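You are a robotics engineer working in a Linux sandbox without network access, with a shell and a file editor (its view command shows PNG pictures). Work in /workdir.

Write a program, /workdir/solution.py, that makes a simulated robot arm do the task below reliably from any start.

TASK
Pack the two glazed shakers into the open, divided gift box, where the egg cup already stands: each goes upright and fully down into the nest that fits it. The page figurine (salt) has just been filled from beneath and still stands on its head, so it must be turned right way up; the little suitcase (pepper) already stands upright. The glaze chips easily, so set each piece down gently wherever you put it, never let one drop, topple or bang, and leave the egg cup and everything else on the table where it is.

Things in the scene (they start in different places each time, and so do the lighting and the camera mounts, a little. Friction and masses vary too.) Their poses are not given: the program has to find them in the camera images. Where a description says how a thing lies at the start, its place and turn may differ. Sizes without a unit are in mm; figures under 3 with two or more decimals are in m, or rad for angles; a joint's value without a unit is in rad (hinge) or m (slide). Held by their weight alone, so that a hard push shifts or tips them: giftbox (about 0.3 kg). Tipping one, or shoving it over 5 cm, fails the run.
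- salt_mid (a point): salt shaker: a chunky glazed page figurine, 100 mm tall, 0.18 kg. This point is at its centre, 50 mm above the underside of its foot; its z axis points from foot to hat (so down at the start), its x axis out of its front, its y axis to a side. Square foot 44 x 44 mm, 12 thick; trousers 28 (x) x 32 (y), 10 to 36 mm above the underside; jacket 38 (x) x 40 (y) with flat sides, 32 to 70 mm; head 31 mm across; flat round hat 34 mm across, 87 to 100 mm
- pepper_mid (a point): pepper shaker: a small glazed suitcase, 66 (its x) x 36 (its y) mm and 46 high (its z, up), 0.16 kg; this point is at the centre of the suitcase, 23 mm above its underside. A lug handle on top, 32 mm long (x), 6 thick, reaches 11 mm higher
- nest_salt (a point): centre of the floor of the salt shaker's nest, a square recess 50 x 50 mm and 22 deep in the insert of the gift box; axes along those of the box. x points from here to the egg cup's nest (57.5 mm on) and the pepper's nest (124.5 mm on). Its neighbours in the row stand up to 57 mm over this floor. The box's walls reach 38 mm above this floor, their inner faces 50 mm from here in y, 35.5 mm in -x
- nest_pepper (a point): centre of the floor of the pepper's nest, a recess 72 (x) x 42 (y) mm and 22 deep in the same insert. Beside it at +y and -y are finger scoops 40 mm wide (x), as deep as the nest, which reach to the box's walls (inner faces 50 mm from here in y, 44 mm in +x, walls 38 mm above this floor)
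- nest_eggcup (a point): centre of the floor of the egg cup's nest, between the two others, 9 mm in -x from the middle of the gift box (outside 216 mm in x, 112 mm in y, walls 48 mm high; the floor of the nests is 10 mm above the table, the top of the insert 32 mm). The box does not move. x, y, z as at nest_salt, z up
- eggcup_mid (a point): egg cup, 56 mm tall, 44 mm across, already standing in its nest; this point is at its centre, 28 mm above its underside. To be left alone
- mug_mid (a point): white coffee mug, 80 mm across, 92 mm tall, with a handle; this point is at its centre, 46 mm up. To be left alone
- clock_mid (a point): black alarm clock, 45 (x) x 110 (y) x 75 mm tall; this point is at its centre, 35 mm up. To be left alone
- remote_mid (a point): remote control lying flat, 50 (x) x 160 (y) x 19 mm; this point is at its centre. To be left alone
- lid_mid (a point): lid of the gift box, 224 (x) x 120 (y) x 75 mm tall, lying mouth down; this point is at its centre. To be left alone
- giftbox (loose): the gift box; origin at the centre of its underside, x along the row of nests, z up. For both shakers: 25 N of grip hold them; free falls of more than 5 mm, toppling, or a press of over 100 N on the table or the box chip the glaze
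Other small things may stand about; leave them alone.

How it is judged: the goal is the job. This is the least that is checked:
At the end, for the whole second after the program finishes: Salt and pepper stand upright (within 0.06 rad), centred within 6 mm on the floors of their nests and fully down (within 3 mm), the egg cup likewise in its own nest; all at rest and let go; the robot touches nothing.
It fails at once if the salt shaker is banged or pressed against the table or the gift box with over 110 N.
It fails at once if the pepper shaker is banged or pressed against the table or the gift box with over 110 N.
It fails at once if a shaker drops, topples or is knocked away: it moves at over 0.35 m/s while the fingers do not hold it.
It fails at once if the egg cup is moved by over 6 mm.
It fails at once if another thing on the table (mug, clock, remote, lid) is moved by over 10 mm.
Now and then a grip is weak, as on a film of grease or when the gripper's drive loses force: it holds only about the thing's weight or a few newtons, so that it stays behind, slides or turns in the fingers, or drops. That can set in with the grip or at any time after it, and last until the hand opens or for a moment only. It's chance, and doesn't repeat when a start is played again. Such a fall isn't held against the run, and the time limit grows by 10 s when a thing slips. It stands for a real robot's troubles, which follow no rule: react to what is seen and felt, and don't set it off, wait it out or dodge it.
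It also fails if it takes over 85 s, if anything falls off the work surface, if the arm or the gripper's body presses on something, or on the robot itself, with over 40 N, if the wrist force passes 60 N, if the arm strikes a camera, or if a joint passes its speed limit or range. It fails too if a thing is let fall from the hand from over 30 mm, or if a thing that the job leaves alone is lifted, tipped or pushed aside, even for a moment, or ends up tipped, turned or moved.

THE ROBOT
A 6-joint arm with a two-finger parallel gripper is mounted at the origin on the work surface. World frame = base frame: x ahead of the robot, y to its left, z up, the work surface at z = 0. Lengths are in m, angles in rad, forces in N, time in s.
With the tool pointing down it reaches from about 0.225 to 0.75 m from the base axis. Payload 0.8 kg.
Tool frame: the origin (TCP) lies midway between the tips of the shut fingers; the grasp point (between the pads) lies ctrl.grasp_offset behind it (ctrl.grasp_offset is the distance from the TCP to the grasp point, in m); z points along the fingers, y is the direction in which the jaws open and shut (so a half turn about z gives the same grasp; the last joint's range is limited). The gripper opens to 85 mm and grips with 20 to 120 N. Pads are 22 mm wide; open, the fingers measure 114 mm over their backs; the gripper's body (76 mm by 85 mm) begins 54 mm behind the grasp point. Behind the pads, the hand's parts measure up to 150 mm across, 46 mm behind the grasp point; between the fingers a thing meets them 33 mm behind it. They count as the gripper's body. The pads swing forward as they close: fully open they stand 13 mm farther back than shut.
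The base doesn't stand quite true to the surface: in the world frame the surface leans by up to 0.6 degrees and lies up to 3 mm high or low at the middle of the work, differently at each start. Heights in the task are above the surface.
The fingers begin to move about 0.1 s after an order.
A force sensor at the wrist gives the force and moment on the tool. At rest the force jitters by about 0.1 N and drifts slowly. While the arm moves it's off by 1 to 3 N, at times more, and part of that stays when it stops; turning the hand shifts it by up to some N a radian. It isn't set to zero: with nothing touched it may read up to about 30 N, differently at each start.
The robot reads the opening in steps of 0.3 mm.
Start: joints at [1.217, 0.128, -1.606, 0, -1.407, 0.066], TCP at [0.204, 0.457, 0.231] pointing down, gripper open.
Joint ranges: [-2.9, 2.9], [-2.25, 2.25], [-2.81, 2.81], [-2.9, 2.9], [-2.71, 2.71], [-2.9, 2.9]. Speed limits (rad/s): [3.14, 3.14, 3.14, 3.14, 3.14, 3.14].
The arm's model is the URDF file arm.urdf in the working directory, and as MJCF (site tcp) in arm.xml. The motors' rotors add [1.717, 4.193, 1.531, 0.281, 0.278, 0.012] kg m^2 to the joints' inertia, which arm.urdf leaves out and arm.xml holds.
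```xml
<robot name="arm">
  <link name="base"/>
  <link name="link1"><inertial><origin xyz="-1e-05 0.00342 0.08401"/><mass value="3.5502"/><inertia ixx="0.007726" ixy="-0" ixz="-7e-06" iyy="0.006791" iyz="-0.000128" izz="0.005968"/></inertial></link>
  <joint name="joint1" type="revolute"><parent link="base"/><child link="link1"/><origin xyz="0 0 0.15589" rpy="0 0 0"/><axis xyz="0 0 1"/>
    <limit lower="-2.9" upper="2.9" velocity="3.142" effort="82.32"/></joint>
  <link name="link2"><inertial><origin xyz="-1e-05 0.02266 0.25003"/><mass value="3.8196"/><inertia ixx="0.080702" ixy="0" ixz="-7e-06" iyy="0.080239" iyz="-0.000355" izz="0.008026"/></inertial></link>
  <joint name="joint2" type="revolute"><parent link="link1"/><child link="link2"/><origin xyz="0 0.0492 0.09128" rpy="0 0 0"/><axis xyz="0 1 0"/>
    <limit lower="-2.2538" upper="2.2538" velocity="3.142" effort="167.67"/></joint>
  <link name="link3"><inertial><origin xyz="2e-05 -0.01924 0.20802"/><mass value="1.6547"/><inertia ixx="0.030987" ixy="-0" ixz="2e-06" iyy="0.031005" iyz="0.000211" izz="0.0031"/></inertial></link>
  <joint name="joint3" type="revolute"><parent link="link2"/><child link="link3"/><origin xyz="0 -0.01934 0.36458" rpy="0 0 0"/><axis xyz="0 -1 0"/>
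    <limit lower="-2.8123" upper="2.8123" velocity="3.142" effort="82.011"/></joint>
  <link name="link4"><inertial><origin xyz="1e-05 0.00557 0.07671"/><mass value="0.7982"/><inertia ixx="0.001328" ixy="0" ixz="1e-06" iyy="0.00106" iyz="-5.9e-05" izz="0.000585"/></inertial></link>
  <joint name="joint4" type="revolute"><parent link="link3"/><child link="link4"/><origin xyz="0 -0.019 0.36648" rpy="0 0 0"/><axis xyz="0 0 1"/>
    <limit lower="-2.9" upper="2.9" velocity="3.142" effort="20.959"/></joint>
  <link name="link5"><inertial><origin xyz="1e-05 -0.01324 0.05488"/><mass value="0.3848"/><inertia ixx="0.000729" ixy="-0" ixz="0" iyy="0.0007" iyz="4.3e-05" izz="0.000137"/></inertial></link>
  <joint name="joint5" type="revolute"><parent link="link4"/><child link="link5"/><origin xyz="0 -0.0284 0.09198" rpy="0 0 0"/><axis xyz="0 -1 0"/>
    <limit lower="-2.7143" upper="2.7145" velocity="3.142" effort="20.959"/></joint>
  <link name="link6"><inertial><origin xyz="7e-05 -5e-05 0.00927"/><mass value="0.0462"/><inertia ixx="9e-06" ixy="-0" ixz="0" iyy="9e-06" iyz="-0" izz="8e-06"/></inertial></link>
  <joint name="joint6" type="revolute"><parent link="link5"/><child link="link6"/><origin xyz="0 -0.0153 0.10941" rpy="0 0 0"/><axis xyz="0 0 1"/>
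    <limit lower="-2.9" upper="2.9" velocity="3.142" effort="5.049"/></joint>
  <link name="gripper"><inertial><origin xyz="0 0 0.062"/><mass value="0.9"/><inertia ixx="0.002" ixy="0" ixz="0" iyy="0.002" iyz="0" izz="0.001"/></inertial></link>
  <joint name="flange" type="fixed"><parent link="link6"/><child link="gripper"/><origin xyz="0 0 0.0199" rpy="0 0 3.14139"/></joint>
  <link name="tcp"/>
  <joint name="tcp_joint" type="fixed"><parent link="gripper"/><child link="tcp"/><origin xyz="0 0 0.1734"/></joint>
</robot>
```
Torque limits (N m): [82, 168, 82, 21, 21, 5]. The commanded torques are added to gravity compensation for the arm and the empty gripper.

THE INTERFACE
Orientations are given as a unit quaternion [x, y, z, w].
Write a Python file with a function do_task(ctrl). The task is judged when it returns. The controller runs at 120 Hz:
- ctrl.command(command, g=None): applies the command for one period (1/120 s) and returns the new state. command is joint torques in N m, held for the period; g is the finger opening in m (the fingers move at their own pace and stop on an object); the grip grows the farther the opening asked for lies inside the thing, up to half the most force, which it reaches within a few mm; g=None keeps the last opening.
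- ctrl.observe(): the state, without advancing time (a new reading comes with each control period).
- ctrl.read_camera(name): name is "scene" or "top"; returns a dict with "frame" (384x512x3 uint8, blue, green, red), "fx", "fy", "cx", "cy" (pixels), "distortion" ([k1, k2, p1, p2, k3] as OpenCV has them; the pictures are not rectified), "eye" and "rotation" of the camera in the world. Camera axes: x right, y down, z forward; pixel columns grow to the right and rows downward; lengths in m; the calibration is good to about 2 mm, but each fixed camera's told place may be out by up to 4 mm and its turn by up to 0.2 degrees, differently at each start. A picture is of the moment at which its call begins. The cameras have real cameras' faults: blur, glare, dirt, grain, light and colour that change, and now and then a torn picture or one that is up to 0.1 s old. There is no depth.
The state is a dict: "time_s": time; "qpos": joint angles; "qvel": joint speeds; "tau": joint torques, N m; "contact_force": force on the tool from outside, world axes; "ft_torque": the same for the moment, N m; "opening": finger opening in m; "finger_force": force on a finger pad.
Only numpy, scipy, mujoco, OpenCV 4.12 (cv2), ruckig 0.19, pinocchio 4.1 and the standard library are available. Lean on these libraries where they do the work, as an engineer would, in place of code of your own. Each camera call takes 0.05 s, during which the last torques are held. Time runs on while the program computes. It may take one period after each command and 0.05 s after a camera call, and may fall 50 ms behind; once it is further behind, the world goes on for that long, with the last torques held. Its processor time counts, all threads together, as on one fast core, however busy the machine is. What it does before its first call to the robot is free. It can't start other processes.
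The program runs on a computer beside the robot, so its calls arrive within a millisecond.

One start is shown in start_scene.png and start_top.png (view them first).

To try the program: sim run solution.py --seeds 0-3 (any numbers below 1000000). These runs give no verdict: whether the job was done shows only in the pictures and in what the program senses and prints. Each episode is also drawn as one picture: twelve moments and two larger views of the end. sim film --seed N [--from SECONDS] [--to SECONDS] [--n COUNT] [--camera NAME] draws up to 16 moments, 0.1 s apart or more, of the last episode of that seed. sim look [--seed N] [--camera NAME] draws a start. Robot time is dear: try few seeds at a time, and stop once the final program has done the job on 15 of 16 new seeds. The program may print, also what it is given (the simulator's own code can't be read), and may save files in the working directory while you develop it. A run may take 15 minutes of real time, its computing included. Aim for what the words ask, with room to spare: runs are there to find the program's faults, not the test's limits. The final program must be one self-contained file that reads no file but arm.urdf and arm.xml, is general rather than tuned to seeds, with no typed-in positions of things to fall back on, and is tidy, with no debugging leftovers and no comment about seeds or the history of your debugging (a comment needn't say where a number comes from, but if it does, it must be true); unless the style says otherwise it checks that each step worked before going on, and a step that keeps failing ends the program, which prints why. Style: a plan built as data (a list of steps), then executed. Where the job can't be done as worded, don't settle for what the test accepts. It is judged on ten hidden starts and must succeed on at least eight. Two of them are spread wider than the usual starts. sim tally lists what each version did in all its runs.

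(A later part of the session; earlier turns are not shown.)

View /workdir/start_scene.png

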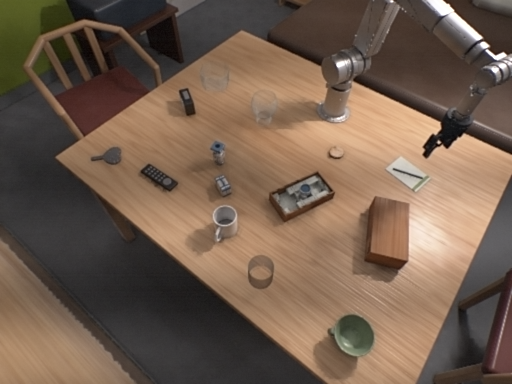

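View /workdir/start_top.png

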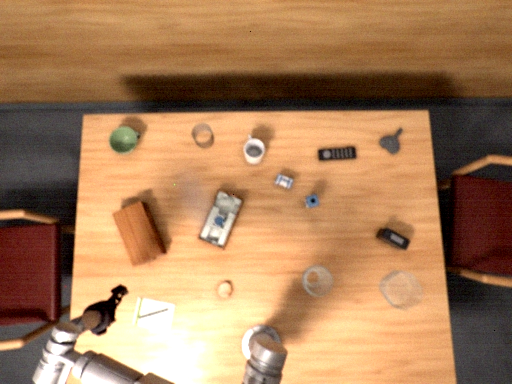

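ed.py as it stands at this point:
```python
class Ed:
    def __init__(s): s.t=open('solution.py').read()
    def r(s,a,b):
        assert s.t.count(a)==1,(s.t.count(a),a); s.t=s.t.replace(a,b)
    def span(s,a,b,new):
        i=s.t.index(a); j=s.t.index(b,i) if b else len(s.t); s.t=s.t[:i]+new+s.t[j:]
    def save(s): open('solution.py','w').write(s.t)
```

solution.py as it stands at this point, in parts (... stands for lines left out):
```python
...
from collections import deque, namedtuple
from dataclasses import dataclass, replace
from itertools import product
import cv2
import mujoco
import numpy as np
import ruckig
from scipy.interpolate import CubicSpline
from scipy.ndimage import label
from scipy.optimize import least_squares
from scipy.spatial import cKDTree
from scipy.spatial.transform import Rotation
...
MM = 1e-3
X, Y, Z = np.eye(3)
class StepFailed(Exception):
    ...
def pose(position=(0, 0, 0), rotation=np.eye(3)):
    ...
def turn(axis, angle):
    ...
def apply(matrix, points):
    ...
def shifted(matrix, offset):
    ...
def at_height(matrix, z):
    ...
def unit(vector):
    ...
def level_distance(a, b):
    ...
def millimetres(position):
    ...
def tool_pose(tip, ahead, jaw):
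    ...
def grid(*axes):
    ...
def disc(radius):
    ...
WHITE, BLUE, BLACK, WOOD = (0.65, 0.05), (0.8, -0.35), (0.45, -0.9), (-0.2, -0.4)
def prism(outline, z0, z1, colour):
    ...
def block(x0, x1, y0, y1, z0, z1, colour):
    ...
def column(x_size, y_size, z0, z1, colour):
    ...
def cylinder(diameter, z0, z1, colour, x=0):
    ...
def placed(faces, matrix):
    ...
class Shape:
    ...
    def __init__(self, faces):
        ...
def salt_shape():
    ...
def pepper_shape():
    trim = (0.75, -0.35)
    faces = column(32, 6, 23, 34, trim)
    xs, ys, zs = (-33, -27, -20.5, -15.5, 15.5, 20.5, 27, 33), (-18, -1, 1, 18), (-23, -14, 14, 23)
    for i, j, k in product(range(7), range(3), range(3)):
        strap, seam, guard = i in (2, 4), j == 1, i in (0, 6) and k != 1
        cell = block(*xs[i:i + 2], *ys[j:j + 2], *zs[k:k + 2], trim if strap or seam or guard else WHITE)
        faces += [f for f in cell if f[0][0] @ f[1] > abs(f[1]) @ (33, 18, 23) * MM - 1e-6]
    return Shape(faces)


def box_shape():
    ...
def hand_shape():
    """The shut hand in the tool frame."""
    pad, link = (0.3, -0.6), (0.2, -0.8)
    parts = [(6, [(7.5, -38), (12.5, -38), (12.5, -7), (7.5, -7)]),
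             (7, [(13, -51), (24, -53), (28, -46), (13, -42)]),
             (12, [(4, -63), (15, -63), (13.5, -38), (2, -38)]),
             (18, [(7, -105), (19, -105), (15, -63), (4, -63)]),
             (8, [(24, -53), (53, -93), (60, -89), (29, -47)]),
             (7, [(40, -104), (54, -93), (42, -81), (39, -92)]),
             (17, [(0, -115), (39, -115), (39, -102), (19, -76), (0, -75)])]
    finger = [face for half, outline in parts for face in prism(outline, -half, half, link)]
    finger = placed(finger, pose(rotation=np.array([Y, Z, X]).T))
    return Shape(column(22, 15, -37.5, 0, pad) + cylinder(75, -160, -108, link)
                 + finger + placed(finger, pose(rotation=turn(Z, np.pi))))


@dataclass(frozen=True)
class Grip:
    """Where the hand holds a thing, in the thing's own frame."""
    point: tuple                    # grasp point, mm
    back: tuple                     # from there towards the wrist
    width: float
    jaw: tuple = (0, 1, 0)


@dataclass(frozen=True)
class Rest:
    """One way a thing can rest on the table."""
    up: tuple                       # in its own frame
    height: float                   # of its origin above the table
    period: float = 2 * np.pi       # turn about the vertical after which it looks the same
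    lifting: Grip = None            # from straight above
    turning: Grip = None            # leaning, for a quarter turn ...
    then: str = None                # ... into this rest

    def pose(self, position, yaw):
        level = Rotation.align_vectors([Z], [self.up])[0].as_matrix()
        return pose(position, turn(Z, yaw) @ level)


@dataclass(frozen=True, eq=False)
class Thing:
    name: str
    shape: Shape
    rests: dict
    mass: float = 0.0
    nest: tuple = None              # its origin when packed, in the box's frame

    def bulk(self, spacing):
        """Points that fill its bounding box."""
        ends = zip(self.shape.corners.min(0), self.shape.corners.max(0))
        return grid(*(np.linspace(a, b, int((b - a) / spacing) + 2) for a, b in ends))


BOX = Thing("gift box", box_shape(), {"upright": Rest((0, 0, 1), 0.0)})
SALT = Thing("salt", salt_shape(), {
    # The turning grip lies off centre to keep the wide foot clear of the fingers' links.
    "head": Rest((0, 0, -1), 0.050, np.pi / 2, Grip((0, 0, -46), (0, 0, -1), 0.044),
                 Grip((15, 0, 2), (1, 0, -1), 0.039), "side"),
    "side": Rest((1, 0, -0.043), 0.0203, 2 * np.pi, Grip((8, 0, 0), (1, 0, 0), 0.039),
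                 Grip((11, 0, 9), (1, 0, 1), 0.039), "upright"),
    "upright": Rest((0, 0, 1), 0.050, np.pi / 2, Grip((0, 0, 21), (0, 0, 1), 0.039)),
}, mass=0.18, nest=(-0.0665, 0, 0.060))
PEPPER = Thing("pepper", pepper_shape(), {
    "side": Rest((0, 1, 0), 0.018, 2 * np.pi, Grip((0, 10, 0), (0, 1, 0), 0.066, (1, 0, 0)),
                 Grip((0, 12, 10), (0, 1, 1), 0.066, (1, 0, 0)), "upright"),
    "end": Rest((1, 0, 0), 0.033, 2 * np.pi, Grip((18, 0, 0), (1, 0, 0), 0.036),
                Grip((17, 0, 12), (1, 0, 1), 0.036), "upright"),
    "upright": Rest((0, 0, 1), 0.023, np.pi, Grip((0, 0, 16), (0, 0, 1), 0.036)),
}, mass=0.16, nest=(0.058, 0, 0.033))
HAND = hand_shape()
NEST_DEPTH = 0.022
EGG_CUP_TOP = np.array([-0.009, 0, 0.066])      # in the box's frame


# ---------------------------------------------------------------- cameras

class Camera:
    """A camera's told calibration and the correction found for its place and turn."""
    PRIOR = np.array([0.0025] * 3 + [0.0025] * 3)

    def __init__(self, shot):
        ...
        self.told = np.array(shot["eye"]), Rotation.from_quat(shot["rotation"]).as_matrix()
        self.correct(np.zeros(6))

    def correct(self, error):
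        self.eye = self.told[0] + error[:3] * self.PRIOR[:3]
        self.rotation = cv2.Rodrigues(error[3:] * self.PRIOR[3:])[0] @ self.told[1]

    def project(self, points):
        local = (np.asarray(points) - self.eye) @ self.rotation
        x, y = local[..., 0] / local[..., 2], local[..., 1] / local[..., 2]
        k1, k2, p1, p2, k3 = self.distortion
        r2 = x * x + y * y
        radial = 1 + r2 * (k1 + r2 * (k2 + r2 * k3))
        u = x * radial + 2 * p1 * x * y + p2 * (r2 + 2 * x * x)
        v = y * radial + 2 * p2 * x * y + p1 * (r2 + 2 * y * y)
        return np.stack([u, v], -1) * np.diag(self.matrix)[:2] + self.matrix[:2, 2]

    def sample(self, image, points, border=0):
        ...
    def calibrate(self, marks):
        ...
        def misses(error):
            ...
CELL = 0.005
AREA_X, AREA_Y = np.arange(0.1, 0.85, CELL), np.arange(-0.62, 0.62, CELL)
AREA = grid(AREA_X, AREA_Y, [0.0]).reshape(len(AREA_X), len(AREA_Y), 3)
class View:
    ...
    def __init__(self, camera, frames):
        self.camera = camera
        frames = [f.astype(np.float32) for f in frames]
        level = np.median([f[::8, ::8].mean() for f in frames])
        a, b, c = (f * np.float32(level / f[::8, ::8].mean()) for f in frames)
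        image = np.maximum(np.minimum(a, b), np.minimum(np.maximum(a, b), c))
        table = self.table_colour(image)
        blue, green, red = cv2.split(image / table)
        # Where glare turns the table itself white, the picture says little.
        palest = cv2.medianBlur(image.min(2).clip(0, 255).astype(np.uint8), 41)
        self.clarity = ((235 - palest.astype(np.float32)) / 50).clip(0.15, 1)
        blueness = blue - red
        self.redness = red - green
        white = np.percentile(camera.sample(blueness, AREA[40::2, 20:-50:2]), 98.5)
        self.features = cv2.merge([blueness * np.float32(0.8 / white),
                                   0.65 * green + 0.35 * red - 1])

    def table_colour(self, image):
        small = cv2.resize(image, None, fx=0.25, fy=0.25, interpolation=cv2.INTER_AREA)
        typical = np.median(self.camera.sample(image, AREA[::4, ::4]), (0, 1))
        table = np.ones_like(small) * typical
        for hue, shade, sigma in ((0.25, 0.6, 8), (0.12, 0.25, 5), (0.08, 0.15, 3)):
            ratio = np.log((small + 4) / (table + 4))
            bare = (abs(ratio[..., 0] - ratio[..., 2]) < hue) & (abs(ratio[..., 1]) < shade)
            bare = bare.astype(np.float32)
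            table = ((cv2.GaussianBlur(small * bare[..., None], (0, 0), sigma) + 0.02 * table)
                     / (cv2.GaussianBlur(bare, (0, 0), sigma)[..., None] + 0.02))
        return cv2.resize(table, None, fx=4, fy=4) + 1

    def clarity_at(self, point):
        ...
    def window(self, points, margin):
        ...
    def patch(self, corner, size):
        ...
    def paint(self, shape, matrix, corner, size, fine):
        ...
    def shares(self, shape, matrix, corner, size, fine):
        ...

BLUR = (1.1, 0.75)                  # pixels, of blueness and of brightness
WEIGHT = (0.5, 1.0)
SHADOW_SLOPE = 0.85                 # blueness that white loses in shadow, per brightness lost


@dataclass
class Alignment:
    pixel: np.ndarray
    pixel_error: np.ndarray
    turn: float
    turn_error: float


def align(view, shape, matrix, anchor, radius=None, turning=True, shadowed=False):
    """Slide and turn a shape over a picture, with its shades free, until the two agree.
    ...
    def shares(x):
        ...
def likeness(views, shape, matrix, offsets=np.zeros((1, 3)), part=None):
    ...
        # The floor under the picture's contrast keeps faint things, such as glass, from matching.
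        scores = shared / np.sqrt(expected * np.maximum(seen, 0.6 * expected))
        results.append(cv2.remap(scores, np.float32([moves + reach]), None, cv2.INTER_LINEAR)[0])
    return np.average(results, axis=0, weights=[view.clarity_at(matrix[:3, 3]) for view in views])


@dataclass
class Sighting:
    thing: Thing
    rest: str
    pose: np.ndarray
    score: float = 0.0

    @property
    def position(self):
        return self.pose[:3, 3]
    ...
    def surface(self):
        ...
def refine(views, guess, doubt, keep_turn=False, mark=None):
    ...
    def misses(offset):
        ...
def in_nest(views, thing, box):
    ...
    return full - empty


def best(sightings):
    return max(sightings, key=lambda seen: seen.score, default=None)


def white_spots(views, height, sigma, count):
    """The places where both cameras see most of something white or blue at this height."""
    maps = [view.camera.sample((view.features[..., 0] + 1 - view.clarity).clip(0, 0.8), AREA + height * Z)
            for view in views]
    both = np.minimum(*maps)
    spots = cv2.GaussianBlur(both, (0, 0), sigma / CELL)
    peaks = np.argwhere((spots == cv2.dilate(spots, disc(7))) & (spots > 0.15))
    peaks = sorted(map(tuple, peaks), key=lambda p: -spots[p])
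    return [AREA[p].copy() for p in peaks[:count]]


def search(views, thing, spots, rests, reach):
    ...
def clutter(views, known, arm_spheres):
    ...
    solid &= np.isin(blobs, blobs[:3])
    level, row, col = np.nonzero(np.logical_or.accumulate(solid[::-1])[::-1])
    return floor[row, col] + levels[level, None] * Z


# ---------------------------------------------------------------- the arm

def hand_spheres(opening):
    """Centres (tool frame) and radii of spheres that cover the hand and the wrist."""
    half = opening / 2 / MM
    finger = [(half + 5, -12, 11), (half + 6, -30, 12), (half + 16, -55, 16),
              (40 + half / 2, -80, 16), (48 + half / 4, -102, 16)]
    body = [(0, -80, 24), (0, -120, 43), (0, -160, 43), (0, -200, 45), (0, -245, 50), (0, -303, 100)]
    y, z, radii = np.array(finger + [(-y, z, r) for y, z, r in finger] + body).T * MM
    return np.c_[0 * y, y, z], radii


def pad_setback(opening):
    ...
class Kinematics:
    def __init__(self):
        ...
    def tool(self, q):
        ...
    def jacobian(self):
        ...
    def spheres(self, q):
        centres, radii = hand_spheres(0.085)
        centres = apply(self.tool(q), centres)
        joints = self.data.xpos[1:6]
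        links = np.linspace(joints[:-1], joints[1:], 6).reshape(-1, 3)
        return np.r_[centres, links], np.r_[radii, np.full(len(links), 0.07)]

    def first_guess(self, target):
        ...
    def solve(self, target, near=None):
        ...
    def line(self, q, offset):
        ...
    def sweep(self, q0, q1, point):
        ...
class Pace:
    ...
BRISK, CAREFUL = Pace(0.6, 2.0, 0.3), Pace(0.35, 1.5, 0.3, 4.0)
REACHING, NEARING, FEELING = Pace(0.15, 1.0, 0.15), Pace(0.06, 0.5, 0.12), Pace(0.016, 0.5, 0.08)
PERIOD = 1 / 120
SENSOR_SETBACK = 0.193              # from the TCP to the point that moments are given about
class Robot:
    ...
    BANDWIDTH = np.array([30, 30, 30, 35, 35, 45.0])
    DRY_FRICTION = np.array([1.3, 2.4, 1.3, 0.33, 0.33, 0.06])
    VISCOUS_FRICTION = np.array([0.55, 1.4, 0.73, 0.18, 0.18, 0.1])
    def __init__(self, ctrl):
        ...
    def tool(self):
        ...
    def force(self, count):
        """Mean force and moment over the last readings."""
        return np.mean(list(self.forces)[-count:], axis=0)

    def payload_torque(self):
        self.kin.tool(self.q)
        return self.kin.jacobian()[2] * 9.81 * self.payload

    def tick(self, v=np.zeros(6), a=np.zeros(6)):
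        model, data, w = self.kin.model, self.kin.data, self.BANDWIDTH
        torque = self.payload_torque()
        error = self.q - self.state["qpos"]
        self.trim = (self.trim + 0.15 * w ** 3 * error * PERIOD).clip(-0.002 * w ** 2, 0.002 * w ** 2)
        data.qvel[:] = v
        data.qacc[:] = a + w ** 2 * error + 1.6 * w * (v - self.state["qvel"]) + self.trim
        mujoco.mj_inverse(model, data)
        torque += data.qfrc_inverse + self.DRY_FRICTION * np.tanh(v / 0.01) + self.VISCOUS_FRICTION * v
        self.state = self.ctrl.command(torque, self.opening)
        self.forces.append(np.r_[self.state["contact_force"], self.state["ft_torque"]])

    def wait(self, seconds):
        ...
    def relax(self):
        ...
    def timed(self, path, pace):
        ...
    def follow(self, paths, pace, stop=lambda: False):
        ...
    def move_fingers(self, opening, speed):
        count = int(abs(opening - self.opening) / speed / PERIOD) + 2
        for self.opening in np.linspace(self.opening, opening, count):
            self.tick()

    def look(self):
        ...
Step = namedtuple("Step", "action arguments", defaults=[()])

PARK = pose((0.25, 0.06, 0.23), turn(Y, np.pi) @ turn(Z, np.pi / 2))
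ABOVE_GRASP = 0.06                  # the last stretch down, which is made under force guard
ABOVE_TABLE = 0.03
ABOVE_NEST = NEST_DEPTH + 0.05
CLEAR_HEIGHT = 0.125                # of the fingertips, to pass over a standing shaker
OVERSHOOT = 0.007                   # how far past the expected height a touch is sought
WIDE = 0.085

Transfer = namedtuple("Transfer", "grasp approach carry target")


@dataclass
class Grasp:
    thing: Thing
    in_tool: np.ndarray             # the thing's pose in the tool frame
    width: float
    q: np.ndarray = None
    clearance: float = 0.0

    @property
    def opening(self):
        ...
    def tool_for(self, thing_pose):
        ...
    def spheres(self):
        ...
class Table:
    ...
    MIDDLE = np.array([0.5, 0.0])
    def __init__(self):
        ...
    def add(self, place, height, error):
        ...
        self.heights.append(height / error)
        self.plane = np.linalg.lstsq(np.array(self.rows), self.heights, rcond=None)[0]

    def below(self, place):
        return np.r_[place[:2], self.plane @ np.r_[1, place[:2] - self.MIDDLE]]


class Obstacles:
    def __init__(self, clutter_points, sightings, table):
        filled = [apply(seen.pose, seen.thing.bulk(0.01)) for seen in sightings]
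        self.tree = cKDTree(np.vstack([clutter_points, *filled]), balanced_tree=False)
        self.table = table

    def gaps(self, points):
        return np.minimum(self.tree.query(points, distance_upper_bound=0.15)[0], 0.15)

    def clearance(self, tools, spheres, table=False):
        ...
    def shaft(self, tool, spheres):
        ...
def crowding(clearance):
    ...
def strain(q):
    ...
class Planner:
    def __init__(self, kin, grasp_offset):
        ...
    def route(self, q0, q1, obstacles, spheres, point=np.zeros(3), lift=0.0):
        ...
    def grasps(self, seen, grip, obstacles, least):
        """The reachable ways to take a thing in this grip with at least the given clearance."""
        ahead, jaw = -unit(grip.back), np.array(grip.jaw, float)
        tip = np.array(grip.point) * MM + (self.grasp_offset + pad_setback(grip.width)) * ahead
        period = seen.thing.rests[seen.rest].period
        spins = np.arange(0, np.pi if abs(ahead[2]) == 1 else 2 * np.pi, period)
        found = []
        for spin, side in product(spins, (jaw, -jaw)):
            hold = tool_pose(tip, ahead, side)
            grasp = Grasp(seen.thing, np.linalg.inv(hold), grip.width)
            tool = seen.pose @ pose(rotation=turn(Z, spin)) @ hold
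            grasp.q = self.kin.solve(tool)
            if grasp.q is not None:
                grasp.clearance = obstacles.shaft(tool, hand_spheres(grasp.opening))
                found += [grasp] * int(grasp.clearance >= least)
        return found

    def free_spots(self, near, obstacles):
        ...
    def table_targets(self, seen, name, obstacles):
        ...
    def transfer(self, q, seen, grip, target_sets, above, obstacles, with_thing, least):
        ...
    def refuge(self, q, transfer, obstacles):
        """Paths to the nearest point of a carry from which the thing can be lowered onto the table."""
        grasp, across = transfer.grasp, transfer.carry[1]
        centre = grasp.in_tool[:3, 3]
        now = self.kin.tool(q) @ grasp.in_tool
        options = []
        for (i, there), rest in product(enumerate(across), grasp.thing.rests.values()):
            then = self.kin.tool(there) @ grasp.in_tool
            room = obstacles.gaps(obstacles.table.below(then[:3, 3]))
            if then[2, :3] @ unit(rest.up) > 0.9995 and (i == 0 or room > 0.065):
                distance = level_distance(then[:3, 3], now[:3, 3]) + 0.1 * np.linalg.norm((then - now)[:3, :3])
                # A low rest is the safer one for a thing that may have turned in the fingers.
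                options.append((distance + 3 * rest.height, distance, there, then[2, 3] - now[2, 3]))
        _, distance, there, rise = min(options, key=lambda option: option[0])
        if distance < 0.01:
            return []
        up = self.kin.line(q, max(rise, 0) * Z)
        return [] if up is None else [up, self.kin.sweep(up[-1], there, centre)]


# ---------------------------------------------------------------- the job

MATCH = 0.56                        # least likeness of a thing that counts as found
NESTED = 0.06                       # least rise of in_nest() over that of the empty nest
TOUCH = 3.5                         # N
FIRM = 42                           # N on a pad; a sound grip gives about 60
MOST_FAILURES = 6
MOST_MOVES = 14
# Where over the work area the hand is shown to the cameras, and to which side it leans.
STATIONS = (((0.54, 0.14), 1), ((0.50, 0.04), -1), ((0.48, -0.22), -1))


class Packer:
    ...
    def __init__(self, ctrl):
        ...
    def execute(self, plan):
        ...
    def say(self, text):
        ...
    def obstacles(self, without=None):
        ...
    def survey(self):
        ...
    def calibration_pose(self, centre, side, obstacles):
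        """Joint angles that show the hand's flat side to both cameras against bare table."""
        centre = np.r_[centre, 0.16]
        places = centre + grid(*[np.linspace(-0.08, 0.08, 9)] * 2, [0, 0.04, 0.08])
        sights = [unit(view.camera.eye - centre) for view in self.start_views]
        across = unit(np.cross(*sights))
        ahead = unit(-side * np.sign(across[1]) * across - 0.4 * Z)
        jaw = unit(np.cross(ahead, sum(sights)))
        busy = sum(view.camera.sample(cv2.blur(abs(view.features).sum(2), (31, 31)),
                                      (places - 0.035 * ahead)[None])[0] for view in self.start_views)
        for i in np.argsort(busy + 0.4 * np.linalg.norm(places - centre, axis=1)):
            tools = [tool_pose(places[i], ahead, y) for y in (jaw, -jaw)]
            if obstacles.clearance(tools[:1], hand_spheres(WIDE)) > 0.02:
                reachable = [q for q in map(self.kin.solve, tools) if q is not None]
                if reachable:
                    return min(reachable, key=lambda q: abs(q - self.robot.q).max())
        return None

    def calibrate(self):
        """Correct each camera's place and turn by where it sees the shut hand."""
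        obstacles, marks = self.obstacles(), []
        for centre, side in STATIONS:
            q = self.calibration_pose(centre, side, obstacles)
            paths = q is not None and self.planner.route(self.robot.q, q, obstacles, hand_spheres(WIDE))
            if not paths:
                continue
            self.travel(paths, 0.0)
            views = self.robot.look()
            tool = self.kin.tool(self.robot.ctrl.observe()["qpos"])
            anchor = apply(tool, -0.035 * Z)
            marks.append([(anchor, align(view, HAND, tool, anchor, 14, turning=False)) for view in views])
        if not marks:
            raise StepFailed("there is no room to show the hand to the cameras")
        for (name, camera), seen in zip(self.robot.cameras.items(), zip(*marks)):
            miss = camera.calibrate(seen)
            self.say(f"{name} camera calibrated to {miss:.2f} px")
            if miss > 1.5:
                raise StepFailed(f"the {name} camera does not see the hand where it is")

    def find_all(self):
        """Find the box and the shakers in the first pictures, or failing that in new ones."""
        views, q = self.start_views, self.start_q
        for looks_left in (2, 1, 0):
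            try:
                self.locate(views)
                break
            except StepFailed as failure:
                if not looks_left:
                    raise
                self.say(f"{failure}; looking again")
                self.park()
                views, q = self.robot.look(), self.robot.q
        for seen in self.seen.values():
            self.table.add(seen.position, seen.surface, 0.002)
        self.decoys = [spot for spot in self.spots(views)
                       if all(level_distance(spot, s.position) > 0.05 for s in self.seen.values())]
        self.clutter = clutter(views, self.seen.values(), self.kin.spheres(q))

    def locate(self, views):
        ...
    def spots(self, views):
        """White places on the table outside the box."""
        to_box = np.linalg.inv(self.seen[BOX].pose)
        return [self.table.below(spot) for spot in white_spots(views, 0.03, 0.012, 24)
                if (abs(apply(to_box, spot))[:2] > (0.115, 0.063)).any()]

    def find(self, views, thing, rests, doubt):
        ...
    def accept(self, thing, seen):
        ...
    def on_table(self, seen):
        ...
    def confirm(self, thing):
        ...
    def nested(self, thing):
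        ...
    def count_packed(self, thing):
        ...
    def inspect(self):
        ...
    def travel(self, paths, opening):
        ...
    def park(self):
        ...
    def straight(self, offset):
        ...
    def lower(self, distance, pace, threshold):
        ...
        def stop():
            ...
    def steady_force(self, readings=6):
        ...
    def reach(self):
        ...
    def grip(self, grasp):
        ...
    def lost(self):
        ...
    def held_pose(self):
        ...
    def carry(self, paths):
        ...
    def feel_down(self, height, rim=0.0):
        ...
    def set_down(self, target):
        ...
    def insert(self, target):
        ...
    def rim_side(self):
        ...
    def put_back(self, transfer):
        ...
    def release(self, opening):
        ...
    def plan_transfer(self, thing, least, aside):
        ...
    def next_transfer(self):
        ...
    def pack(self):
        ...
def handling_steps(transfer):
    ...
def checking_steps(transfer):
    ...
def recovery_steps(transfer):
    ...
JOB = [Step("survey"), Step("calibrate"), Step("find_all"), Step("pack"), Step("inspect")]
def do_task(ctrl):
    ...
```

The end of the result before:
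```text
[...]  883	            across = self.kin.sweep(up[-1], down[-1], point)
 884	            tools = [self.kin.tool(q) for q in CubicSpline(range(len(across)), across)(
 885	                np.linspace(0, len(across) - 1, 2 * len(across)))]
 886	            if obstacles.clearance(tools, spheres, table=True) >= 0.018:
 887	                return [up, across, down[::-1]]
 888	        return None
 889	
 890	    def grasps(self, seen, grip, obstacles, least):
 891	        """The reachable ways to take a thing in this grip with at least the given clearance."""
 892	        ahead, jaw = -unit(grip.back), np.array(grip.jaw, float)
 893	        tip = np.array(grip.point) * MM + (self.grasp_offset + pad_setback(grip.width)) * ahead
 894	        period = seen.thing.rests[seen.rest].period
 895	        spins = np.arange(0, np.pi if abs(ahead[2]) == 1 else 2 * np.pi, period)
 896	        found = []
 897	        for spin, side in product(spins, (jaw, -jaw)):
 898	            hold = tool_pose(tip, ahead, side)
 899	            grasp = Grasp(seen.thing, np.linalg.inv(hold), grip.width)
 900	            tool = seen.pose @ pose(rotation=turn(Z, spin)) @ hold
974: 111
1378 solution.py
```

```bash
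cd /workdir; python - <<'E'
from ed import Ed
e=Ed()
e.r("def white_spots(views, height, sigma, count):","def white_spots(views, height, sigma, count, allowed=True):")
e.r('''    maps = [view.camera.sample((view.features[..., 0] + 1 - view.clarity).clip(0, 0.8), AREA + height * Z)
            for view in views]
    both = np.minimum(*maps)
    spots = cv2.GaussianBlur(both, (0, 0), sigma / CELL)
    peaks = np.argwhere((spots == cv2.dilate(spots, disc(7))) & (spots > 0.15))
''','''    maps = [view.camera.sample(view.features[..., 0] + 1 - view.clarity, AREA + height * Z)
            for view in views]
    spots = cv2.GaussianBlur(np.minimum(*maps).clip(0, 0.8) * allowed, (0, 0), sigma / CELL)
    peaks = np.argwhere((spots == cv2.dilate(spots, disc(6))) & (spots > 0.15))
''')
e.span("        to_box = np.linalg.inv(self.seen[BOX].pose)\n        return [","    def find(",'''        in_box_frame = apply(np.linalg.inv(self.seen[BOX].pose), AREA)
        outside = (abs(in_box_frame[..., :2]) > BOX.shape.corners.max(0)[:2] + CELL).any(-1)
        return [self.table.below(spot) for spot in white_spots(views, 0.03, 0.012, 24, outside)]

''')
e.span("        busy = sum(","        for i in np.argsort(busy",'''        busy = 0
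        for view in self.start_views:
            unfit = cv2.blur(abs(view.features).sum(2), (31, 31)) + 0.2 * (1 - view.clarity)
            busy += view.camera.sample(unfit, (places - 0.035 * ahead)[None])[0]
''')
e.span("        for (name, camera), seen in zip","    def find_all",'''        misses = [camera.calibrate(seen) for camera, seen in zip(self.robot.cameras.values(), zip(*marks))]
        for (name, camera), miss in zip(self.robot.cameras.items(), misses):
            self.say(f"the {name} camera sees the hand to {miss:.2f} px")
            if miss > WORST_CALIBRATION:
                camera.correct(np.zeros(6))
        if min(misses) > WORST_CALIBRATION:
            raise StepFailed("neither camera sees the hand where it is")

''')
e.r("MOST_FAILURES =","WORST_CALIBRATION = 1.5             # pixels; beyond this a camera keeps its told calibration\nMOST_FAILURES =")
e.r("    PRIOR = np.array([0.0025] * 3 + [0.0025] * 3)\n","    PLACE_ERROR, TURN_ERROR = 0.0025, 0.0025    # expected; corrections are in these units\n")
e.r("self.PRIOR[:3]","self.PLACE_ERROR"); e.r("self.PRIOR[3:]","self.TURN_ERROR")
e.r("    def project(self, points):\n",'    def project(self, points):\n        """As cv2.projectPoints, without the cost of its Jacobian."""\n')
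e.r('''        image = np.maximum(np.minimum(a, b), np.minimum(np.maximum(a, b), c))
        table = self.table_colour(image)
        blue, green, red = cv2.split(image / table)
''','''        image = np.maximum(np.minimum(a, b), np.minimum(np.maximum(a, b), c))   # their median
        blue, green, red = cv2.split(image / self.table_colour(image))
''')
e.r("        white = np.percentile(","        # The whitest things in the middle of the work area set the scale of blueness.\n        white = np.percentile(")
e.r("    def table_colour(self, image):\n",'    def table_colour(self, image):\n        """The bare table\'s colour under the uneven light, carried on beneath the things."""\n')
e.r("    parts = [(6,","    # Each part of a finger: half its thickness in x, and its outline in (y, z).\n    parts = [(6,")
e.r("        faces += [f for f in cell if","        # Only the faces on the outside of the case are kept.\n        faces += [f for f in cell if")
e.r("        for self.opening in np.linspace(self.opening, opening, count):\n","        for value in np.linspace(self.opening, opening, count):\n            self.opening = value\n")
e.r("    def tick(self, v=np.zeros(6), a=np.zeros(6)):\n",'    def tick(self, v=np.zeros(6), a=np.zeros(6)):\n        """One control period towards self.q, with this speed and acceleration."""\n')
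e.r("class Grasp:\n",'class Grasp:\n    """A Grip made on a thing where it lies: the arm\'s angles and the open hand\'s clearance."""\n')
e.r("class Obstacles:\n",'class Obstacles:\n    """Distances to the clutter and to the known things."""\n\n')
e.r("class Sighting:\n",'class Sighting:\n    """A thing\'s pose, seen or intended; rest names one of its rests, or is "nest"."""\n')
e.r("class Alignment:\n",'class Alignment:\n    """Where a camera sees a point of a shape and how the shape is turned, with standard errors."""\n')
e.r("""            if grasp.q is not None:
                grasp.clearance = obstacles.shaft(tool, hand_spheres(grasp.opening))
                found += [grasp] * int(grasp.clearance >= least)
        return found""","""            if grasp.q is not None:
                grasp.clearance = obstacles.shaft(tool, hand_spheres(grasp.opening))
                found.append(grasp)
        return [grasp for grasp in found if grasp.clearance >= least]""")
e.r("""                distance = level_distance(then[:3, 3], now[:3, 3]) + 0.1 * np.linalg.norm((then - now)[:3, :3])""","""                change = then - now
                distance = np.linalg.norm(change[:2, 3]) + 0.1 * np.linalg.norm(change[:3, :3])""")
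e.r("then[2, 3] - now[2, 3]))","change[2, 3]))")
e.r("hand_spheres(0.085)","hand_spheres(WIDE)"); e.r("WIDE = 0.085\n","")
e.r("def hand_spheres(","WIDE = 0.085                        # the fingers' full opening\n\n\ndef hand_spheres(")
e.save()
E
python -m pyflakes solution.py 2>/dev/null; sed -n '/^    def transfer/,$p' solution.py | sed -n '45,420p'; sim run solution.py --seeds 100-107 > f1.txt 2>&1; grep -v "drawn\|printed\|moving the\|likeness\|px$" f1.txt | sed 's/  peaks (forces.*limit)://'
```

```text
        if distance < 0.01:
            return []
        up = self.kin.line(q, max(rise, 0) * Z)
        return [] if up is None else [up, self.kin.sweep(up[-1], there, centre)]


# ---------------------------------------------------------------- the job

MATCH = 0.56                        # least likeness of a thing that counts as found
NESTED = 0.06                       # least rise of in_nest() over that of the empty nest
TOUCH = 3.5                         # N
FIRM = 42                           # N on a pad; a sound grip gives about 60
WORST_CALIBRATION = 1.5             # pixels; beyond this a camera keeps its told calibration
MOST_FAILURES = 6
MOST_MOVES = 14
# Where over the work area the hand is shown to the cameras, and to which side it leans.
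STATIONS = (((0.54, 0.14), 1), ((0.50, 0.04), -1), ((0.48, -0.22), -1))


class Packer:
    """Holds what is known of the scene; its methods are the actions that steps name."""

    def __init__(self, ctrl):
        self.robot = Robot(ctrl)
        self.kin = self.robot.kin
        self.planner = Planner(self.kin, ctrl.grasp_offset)
        self.table = Table()
        self.seen, self.packed, self.moved_aside = {}, set(), []
        self.start_q = self.start_views = self.views = self.clutter = self.decoys = None
        self.held = self.held_width = None
        self.weakened = False

    def execute(self, plan):
        for step in plan:
            getattr(self, step.action)(*step.arguments)

    def say(self, text):
        print(f"{self.robot.ctrl.observe()['time_s']:5.1f} s  {text}")

    def obstacles(self, without=None):
        return Obstacles(self.clutter, [s for t, s in self.seen.items() if t is not without], self.table)

    # ---- seeing

    def survey(self):
        self.start_q = self.robot.q
        self.start_views = self.robot.look()
        self.clutter = clutter(self.start_views, [], self.kin.spheres(self.start_q))

    def calibration_pose(self, centre, side, obstacles):
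        """Joint angles that show the hand's flat side to both cameras against bare table."""
        centre = np.r_[centre, 0.16]
        places = centre + grid(*[np.linspace(-0.08, 0.08, 9)] * 2, [0, 0.04, 0.08])
        sights = [unit(view.camera.eye - centre) for view in self.start_views]
        across = unit(np.cross(*sights))
        ahead = unit(-side * np.sign(across[1]) * across - 0.4 * Z)
        jaw = unit(np.cross(ahead, sum(sights)))
        busy = 0
        for view in self.start_views:
            unfit = cv2.blur(abs(view.features).sum(2), (31, 31)) + 0.2 * (1 - view.clarity)
            busy += view.camera.sample(unfit, (places - 0.035 * ahead)[None])[0]
        for i in np.argsort(busy + 0.4 * np.linalg.norm(places - centre, axis=1)):
            tools = [tool_pose(places[i], ahead, y) for y in (jaw, -jaw)]
            if obstacles.clearance(tools[:1], hand_spheres(WIDE)) > 0.02:
                reachable = [q for q in map(self.kin.solve, tools) if q is not None]
                if reachable:
                    return min(reachable, key=lambda q: abs(q - self.robot.q).max())
        return None

    def calibrate(self):
        """Correct each camera's place and turn by where it sees the shut hand."""
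        obstacles, marks = self.obstacles(), []
        for centre, side in STATIONS:
            q = self.calibration_pose(centre, side, obstacles)
            paths = q is not None and self.planner.route(self.robot.q, q, obstacles, hand_spheres(WIDE))
            if not paths:
                continue
            self.travel(paths, 0.0)
            views = self.robot.look()
            tool = self.kin.tool(self.robot.ctrl.observe()["qpos"])
            anchor = apply(tool, -0.035 * Z)
            marks.append([(anchor, align(view, HAND, tool, anchor, 14, turning=False)) for view in views])
        if not marks:
            raise StepFailed("there is no room to show the hand to the cameras")
        misses = [camera.calibrate(seen) for camera, seen in zip(self.robot.cameras.values(), zip(*marks))]
        for (name, camera), miss in zip(self.robot.cameras.items(), misses):
            self.say(f"the {name} camera sees the hand to {miss:.2f} px")
            if miss > WORST_CALIBRATION:
                camera.correct(np.zeros(6))
        if min(misses) > WORST_CALIBRATION:
            raise StepFailed("neither camera sees the hand where it is")

    def find_all(self):
        """Find the box and the shakers in the first pictures, or failing that in new ones."""
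        views, q = self.start_views, self.start_q
        for looks_left in (2, 1, 0):
            try:
                self.locate(views)
                break
            except StepFailed as failure:
                if not looks_left:
                    raise
                self.say(f"{failure}; looking again")
                self.park()
                views, q = self.robot.look(), self.robot.q
        for seen in self.seen.values():
            self.table.add(seen.position, seen.surface, 0.002)
        self.decoys = [spot for spot in self.spots(views)
                       if all(level_distance(spot, s.position) > 0.05 for s in self.seen.values())]
        self.clutter = clutter(views, self.seen.values(), self.kin.spheres(q))

    def locate(self, views):
        self.seen = {}
        guesses = search(views, BOX, white_spots(views, 0.035, 0.035, 3), BOX.rests, 0.032)
        box = best(refine(views, guess, 0.005) for guess in guesses[:2])
        # The outline gives the box's turn; the egg cup's top, above the shadows, gives its place.
        self.accept(BOX, box and refine(views, box, 0.001, keep_turn=True, mark=EGG_CUP_TOP))
        self.accept(SALT, self.find(views, SALT, ["head"], 0.005))
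        self.accept(PEPPER, self.find(views, PEPPER, ["upright"], 0.005))

    def spots(self, views):
        """White places on the table outside the box."""
        in_box_frame = apply(np.linalg.inv(self.seen[BOX].pose), AREA)
        outside = (abs(in_box_frame[..., :2]) > BOX.shape.corners.max(0)[:2] + CELL).any(-1)
        return [self.table.below(spot) for spot in white_spots(views, 0.03, 0.012, 24, outside)]

    def find(self, views, thing, rests, doubt):
        taken = (self.decoys or []) + [s.position for t, s in self.seen.items() if t is not thing]
        spots = [s for s in self.spots(views) if all(level_distance(s, t) > 0.02 for t in taken)]
        return best(refine(views, guess, doubt) for guess in search(views, thing, spots, rests, 0.024)[:4])

    def accept(self, thing, seen):
        if seen is None or seen.score < MATCH:
            raise StepFailed(f"the {thing.name} is not to be seen")
        self.seen[thing] = seen
        self.say(f"{thing.name}: {seen.rest}, at {millimetres(seen.position)}, likeness {seen.score:.2f}")

    def on_table(self, seen):
        lift = self.table.below(seen.position)[2] - seen.surface
        return replace(seen, pose=shifted(seen.pose, lift * Z))

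    def confirm(self, thing):
        """Check how a shaker lies after the hand has let go of it, wherever it may have got to."""
        expected = self.seen[thing]
        for _ in range(3):
            self.views = self.robot.look()
            if expected.rest == "nest" and self.nested(thing):
                return self.count_packed(thing)
            seen = self.find(self.views, thing, thing.rests, 0.003)
            if expected.rest != "nest":
                # If it is where it was left, the jaws gave it its turn more exactly than cameras see.
                left = refine(self.views, expected, 0.003, keep_turn=True)
                if level_distance(left.position, expected.position) < 0.01:
                    seen = seen if seen and seen.score > left.score + 0.04 else left
            if seen and seen.score >= MATCH:
                return self.accept(thing, self.on_table(seen))
            if self.nested(thing):
                return self.count_packed(thing)
        raise StepFailed(f"the {thing.name} is neither in its nest nor resting on the table")

    def nested(self, thing):
        """Whether the latest pictures show the thing in its nest."""
        now, before = (in_nest(views, thing, self.seen[BOX]) for views in (self.views, self.start_views))
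        return now - before > NESTED

    def count_packed(self, thing):
        self.seen[thing] = Sighting(thing, "upright", self.seen[BOX].pose @ pose(thing.nest))
        self.packed.add(thing)
        self.say(f"{thing.name}: seen in its nest")

    def inspect(self):
        for thing in (SALT, PEPPER):
            if not self.nested(thing):
                raise StepFailed(f"the {thing.name} is no longer seen in its nest")
        self.say("both shakers are packed")

    # ---- moving

    def travel(self, paths, opening):
        self.robot.opening = opening
        self.robot.follow(paths, BRISK)

    def park(self):
        """Take the hand up and out of the cameras' way."""
        robot = self.robot
        robot.relax()
        goals = [self.kin.solve(PARK @ pose(rotation=turn(Z, a))) for a in np.arange(4) * np.pi / 2]
        goal = min((q for q in goals if q is not None), key=lambda q: abs(q[5] - robot.q[5]))
        lift = max(0.0, CLEAR_HEIGHT - robot.tool()[2, 3])
        paths = self.planner.route(robot.q, goal, self.obstacles(), hand_spheres(robot.opening), lift=lift)
        if not paths:
            raise StepFailed("there is no clear way to the parking pose")
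        robot.follow(paths, BRISK)

    def straight(self, offset):
        path = self.kin.line(self.robot.q, offset)
        if path is None:
            raise StepFailed("a straight move is out of reach")
        return path

    def lower(self, distance, pace, threshold):
        """Go straight down until something pushes back. Returns whether something did."""
        robot = self.robot
        free = self.steady_force()

        def stop():
            return self.lost() or robot.force(3)[2] - free[2] > threshold

        touched = distance > 0 and robot.follow([self.straight(-distance * Z)], pace, stop)
        if self.lost():
            raise StepFailed(f"the {self.held.thing.name} slipped out of the fingers")
        if touched:
            robot.q, robot.trim = np.array(robot.state["qpos"]), np.zeros(6)
        return touched

    def steady_force(self, readings=6):
        self.robot.wait((readings + 2) * PERIOD)
        return self.robot.force(readings)

    def reach(self):
        if self.lower(ABOVE_GRASP, REACHING, 7.0):
            raise StepFailed("the open fingers met something")

    def grip(self, grasp):
        robot = self.robot
        robot.move_fingers(grasp.width + 0.010, 0.15)
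        robot.move_fingers(grasp.width - 0.008, 0.05)
        robot.wait(0.2)
        width = robot.state["opening"]
        if not grasp.width - 0.0035 < width < grasp.width + 0.0025:
            raise StepFailed(f"the fingers closed to {width / MM:.0f} mm on the {grasp.thing.name}")
        if robot.state["finger_force"] < FIRM:
            raise StepFailed(f"the grip on the {grasp.thing.name} is weak")
        self.held, self.held_width, self.weakened = grasp, width, False
        robot.payload = grasp.thing.mass

    def lost(self):
        """Whether the held thing is gone. Also notes any sign that it may have shifted."""
        if self.held is None:
            return False
        change = self.robot.state["opening"] - self.held_width
        self.weakened |= self.robot.state["finger_force"] < FIRM or not -0.0025 < change < 0.0015
        return change < -0.005

    def held_pose(self):
        return self.robot.tool() @ self.held.in_tool

    def carry(self, paths):
        if self.robot.follow(paths, CAREFUL, lambda: self.lost() or self.weakened):
            raise StepFailed(f"the grip on the {self.held.thing.name} gave way")

    def feel_down(self, height, rim=0.0):
        """Lower the held thing towards a height, slowly from just above where it may first touch."""
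        if self.lower(self.held_pose()[2, 3] - height - rim - 0.009, NEARING, TOUCH + 1):
            # At that speed the sensor may mislead, so back off and feel again.
            self.robot.follow([self.straight(0.002 * Z)], NEARING)
        return self.lower(self.held_pose()[2, 3] - height + OVERSHOOT, FEELING, TOUCH)

    def set_down(self, target):
        touched = self.feel_down(target.position[2])
        miss = self.held_pose()[2, 3] - target.position[2]
        if touched and not self.weakened and abs(miss) < 0.007:
            self.table.add(target.position, target.surface + miss, 0.0015)
        self.seen[target.thing] = self.on_table(target)

    def insert(self, target):
        """Lower the thing to its nest's floor, edging away from the rim wherever that is felt."""
        robot = self.robot
        for _ in range(5):
            touched = self.feel_down(target.position[2], NEST_DEPTH)
            height = self.held_pose()[2, 3] - target.position[2]
            if not touched and not self.weakened:
                raise StepFailed("no floor was felt in the nest")
            if height < NEST_DEPTH / 2:
                self.seen[target.thing] = target
                return
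            if self.weakened or height > 1.5 * NEST_DEPTH:
                break
            self.say(f"the {target.thing.name} met the rim")
            side = self.rim_side()
            free = self.steady_force()
            if robot.follow([self.straight(-0.0028 * side)], FEELING,
                            lambda: (robot.force(3) - free)[:3] @ side > 1.5):
                break
        raise StepFailed(f"the {target.thing.name} does not go down into its nest")

    def rim_side(self):
        """Lean lightly on the rim, then lift off: the moment tells on which side the rim is."""
        robot = self.robot
        underside = apply(self.held_pose(), -self.held.thing.rests["upright"].height * Z)
        arm = underside - apply(robot.tool(), -SENSOR_SETBACK * Z)
        robot.follow([self.straight(0.001 * Z)], FEELING)
        free = self.steady_force(12)
        robot.follow([self.straight(-0.004 * Z)], FEELING, lambda: robot.force(2)[2] - free[2] > TOUCH + 1)
        push = self.steady_force(12) - free
        robot.follow([self.straight(0.003 * Z)], FEELING)
        moment = push[3:] - np.cross(arm, push[:3])
        return unit(np.cross(Z, moment))

    def put_back(self, transfer):
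        """Set the held thing down on the nearest free table, if it is still in the fingers."""
        thing = transfer.grasp.thing
        if self.held is None or self.lost():
            return
        paths = self.planner.refuge(self.robot.q, transfer, self.obstacles(thing))
        if paths and self.robot.follow(paths, CAREFUL, self.lost):
            return
        here = self.held_pose()
        name = max(thing.rests, key=lambda name: here[2, :3] @ thing.rests[name].up)
        self.seen[thing] = self.on_table(Sighting(thing, name, here))
        try:
            self.feel_down(self.seen[thing].position[2])
        except StepFailed as failure:
            self.say(str(failure))

    def release(self, opening):
        robot = self.robot
        robot.payload, self.held = 0.0, None
        robot.move_fingers(min(robot.state["opening"] + 0.003, opening), 0.05)
        robot.move_fingers(opening, 0.15)
        robot.wait(0.15)
        if robot.state["opening"] < opening - 0.004:
            raise StepFailed("the fingers do not open")

    # ---- deciding

    def plan_transfer(self, thing, least, aside):
        """The Transfer that brings a shaker a stage nearer to its nest (or only aside), or None."""
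        seen, obstacles = self.seen[thing], self.obstacles(thing)
        rest = thing.rests[seen.rest]
        then, grip = (seen.rest, rest.lifting) if aside else (rest.then, rest.turning or rest.lifting)
        if then:
            targets, above = self.planner.table_targets(seen, then, obstacles), ABOVE_TABLE
        else:
            box = self.seen[BOX]
            nest = at_height(box.pose, self.table.below(box.position)[2]) @ pose(thing.nest)
            targets = [[(Sighting(thing, "nest", nest @ pose(rotation=turn(Z, a))), 0) for a in (0, np.pi)]]
            above = ABOVE_NEST
        return self.planner.transfer(self.robot.q, seen, grip, targets, above,
                                     obstacles, self.obstacles(), least)

    def next_transfer(self):
        """Roomy moves come before tight ones, and useful ones before those that only make room."""
        for least, aside, thing in product((0.004, -0.01), (False, True), (PEPPER, SALT)):
            if thing in self.packed or (aside and self.moved_aside.count(thing) == 2):
                continue
            transfer = self.plan_transfer(thing, least, aside)
            if transfer:
                self.moved_aside += [thing] if aside else []
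                return transfer
        raise StepFailed("no shaker can be reached without touching something else")

    def pack(self):
        failures = 0
        for _ in range(MOST_MOVES):
            transfer = self.next_transfer()
            self.say(f"moving the {transfer.grasp.thing.name}: {transfer.target.rest}"
                     f" at {millimetres(transfer.target.position)}")
            try:
                self.execute(handling_steps(transfer))
            except StepFailed as failure:
                self.say(str(failure))
                failures += 1
                self.execute(recovery_steps(transfer))
                if failures > MOST_FAILURES:
                    raise
            else:
                self.execute(checking_steps(transfer))
            if len(self.packed) == 2:
                return
        raise StepFailed(f"the shakers are not packed after {MOST_MOVES} moves")


def handling_steps(transfer):
    grasp, target = transfer.grasp, transfer.target
    return [Step("travel", (transfer.approach, grasp.opening)),
seed 100: ran (47.13 s, 2.27 s of it while the program computed)
 {'wrist_N': 9.96, 'joint_speed': 0.61}
     33.8 s  salt: seen in its nest
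     45.7 s  pepper: seen in its nest
     45.7 s  both shakers are packed
seed 101: ran (48.7 s, 2.36 s of it while the program computed)
 {'wrist_N': 10.82, 'joint_speed': 0.64}
     18.4 s  pepper: seen in its nest
     47.3 s  salt: seen in its nest
     47.3 s  both shakers are packed
seed 102: ran (48.28 s, 2.62 s of it while the program computed)
 {'wrist_N': 10.42, 'joint_speed': 0.62}
     16.7 s  pepper: seen in its nest
     46.9 s  salt: seen in its nest
     46.9 s  both shakers are packed
seed 103: ran (47.32 s, 2.17 s of it while the program computed)
 {'wrist_N': 10.21, 'joint_speed': 0.62}
     17.6 s  pepper: seen in its nest
     45.9 s  salt: seen in its nest
     45.9 s  both shakers are packed
seed 104: ran (52.57 s, 2.73 s of it while the program computed)
 {'wrist_N': 11.14, 'joint_speed': 0.64}
     16.4 s  pepper: seen in its nest
     28.7 s  the grip on the salt gave way
     51.2 s  salt: seen in its nest
     51.2 s  both shakers are packed
seed 105: ran (65.9 s, 3.88 s of it while the program computed)
 {'wrist_N': 9.95, 'joint_speed': 0.63}
     17.0 s  pepper: seen in its nest
     40.8 s  the grip on the salt gave way
     49.7 s  the grip on the salt gave way
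     64.5 s  salt: seen in its nest
     64.5 s  both shakers are packed
seed 106: ran (46.88 s, 2.29 s of it while the program computed)
 {'wrist_N': 11.28, 'joint_speed': 0.61}
     16.9 s  pepper: seen in its nest
     45.5 s  salt: seen in its nest
     45.5 s  both shakers are packed
seed 107: ran (59.63 s, 2.55 s of it while the program computed)
 {'wrist_N': 10.53, 'joint_speed': 0.64}
      9.5 s  the grip on the pepper gave way
     24.2 s  pepper: seen in its nest
     27.3 s  the grip on the salt gave way
     58.2 s  salt: seen in its nest
     58.2 s  both shakers are packed
8 run
```

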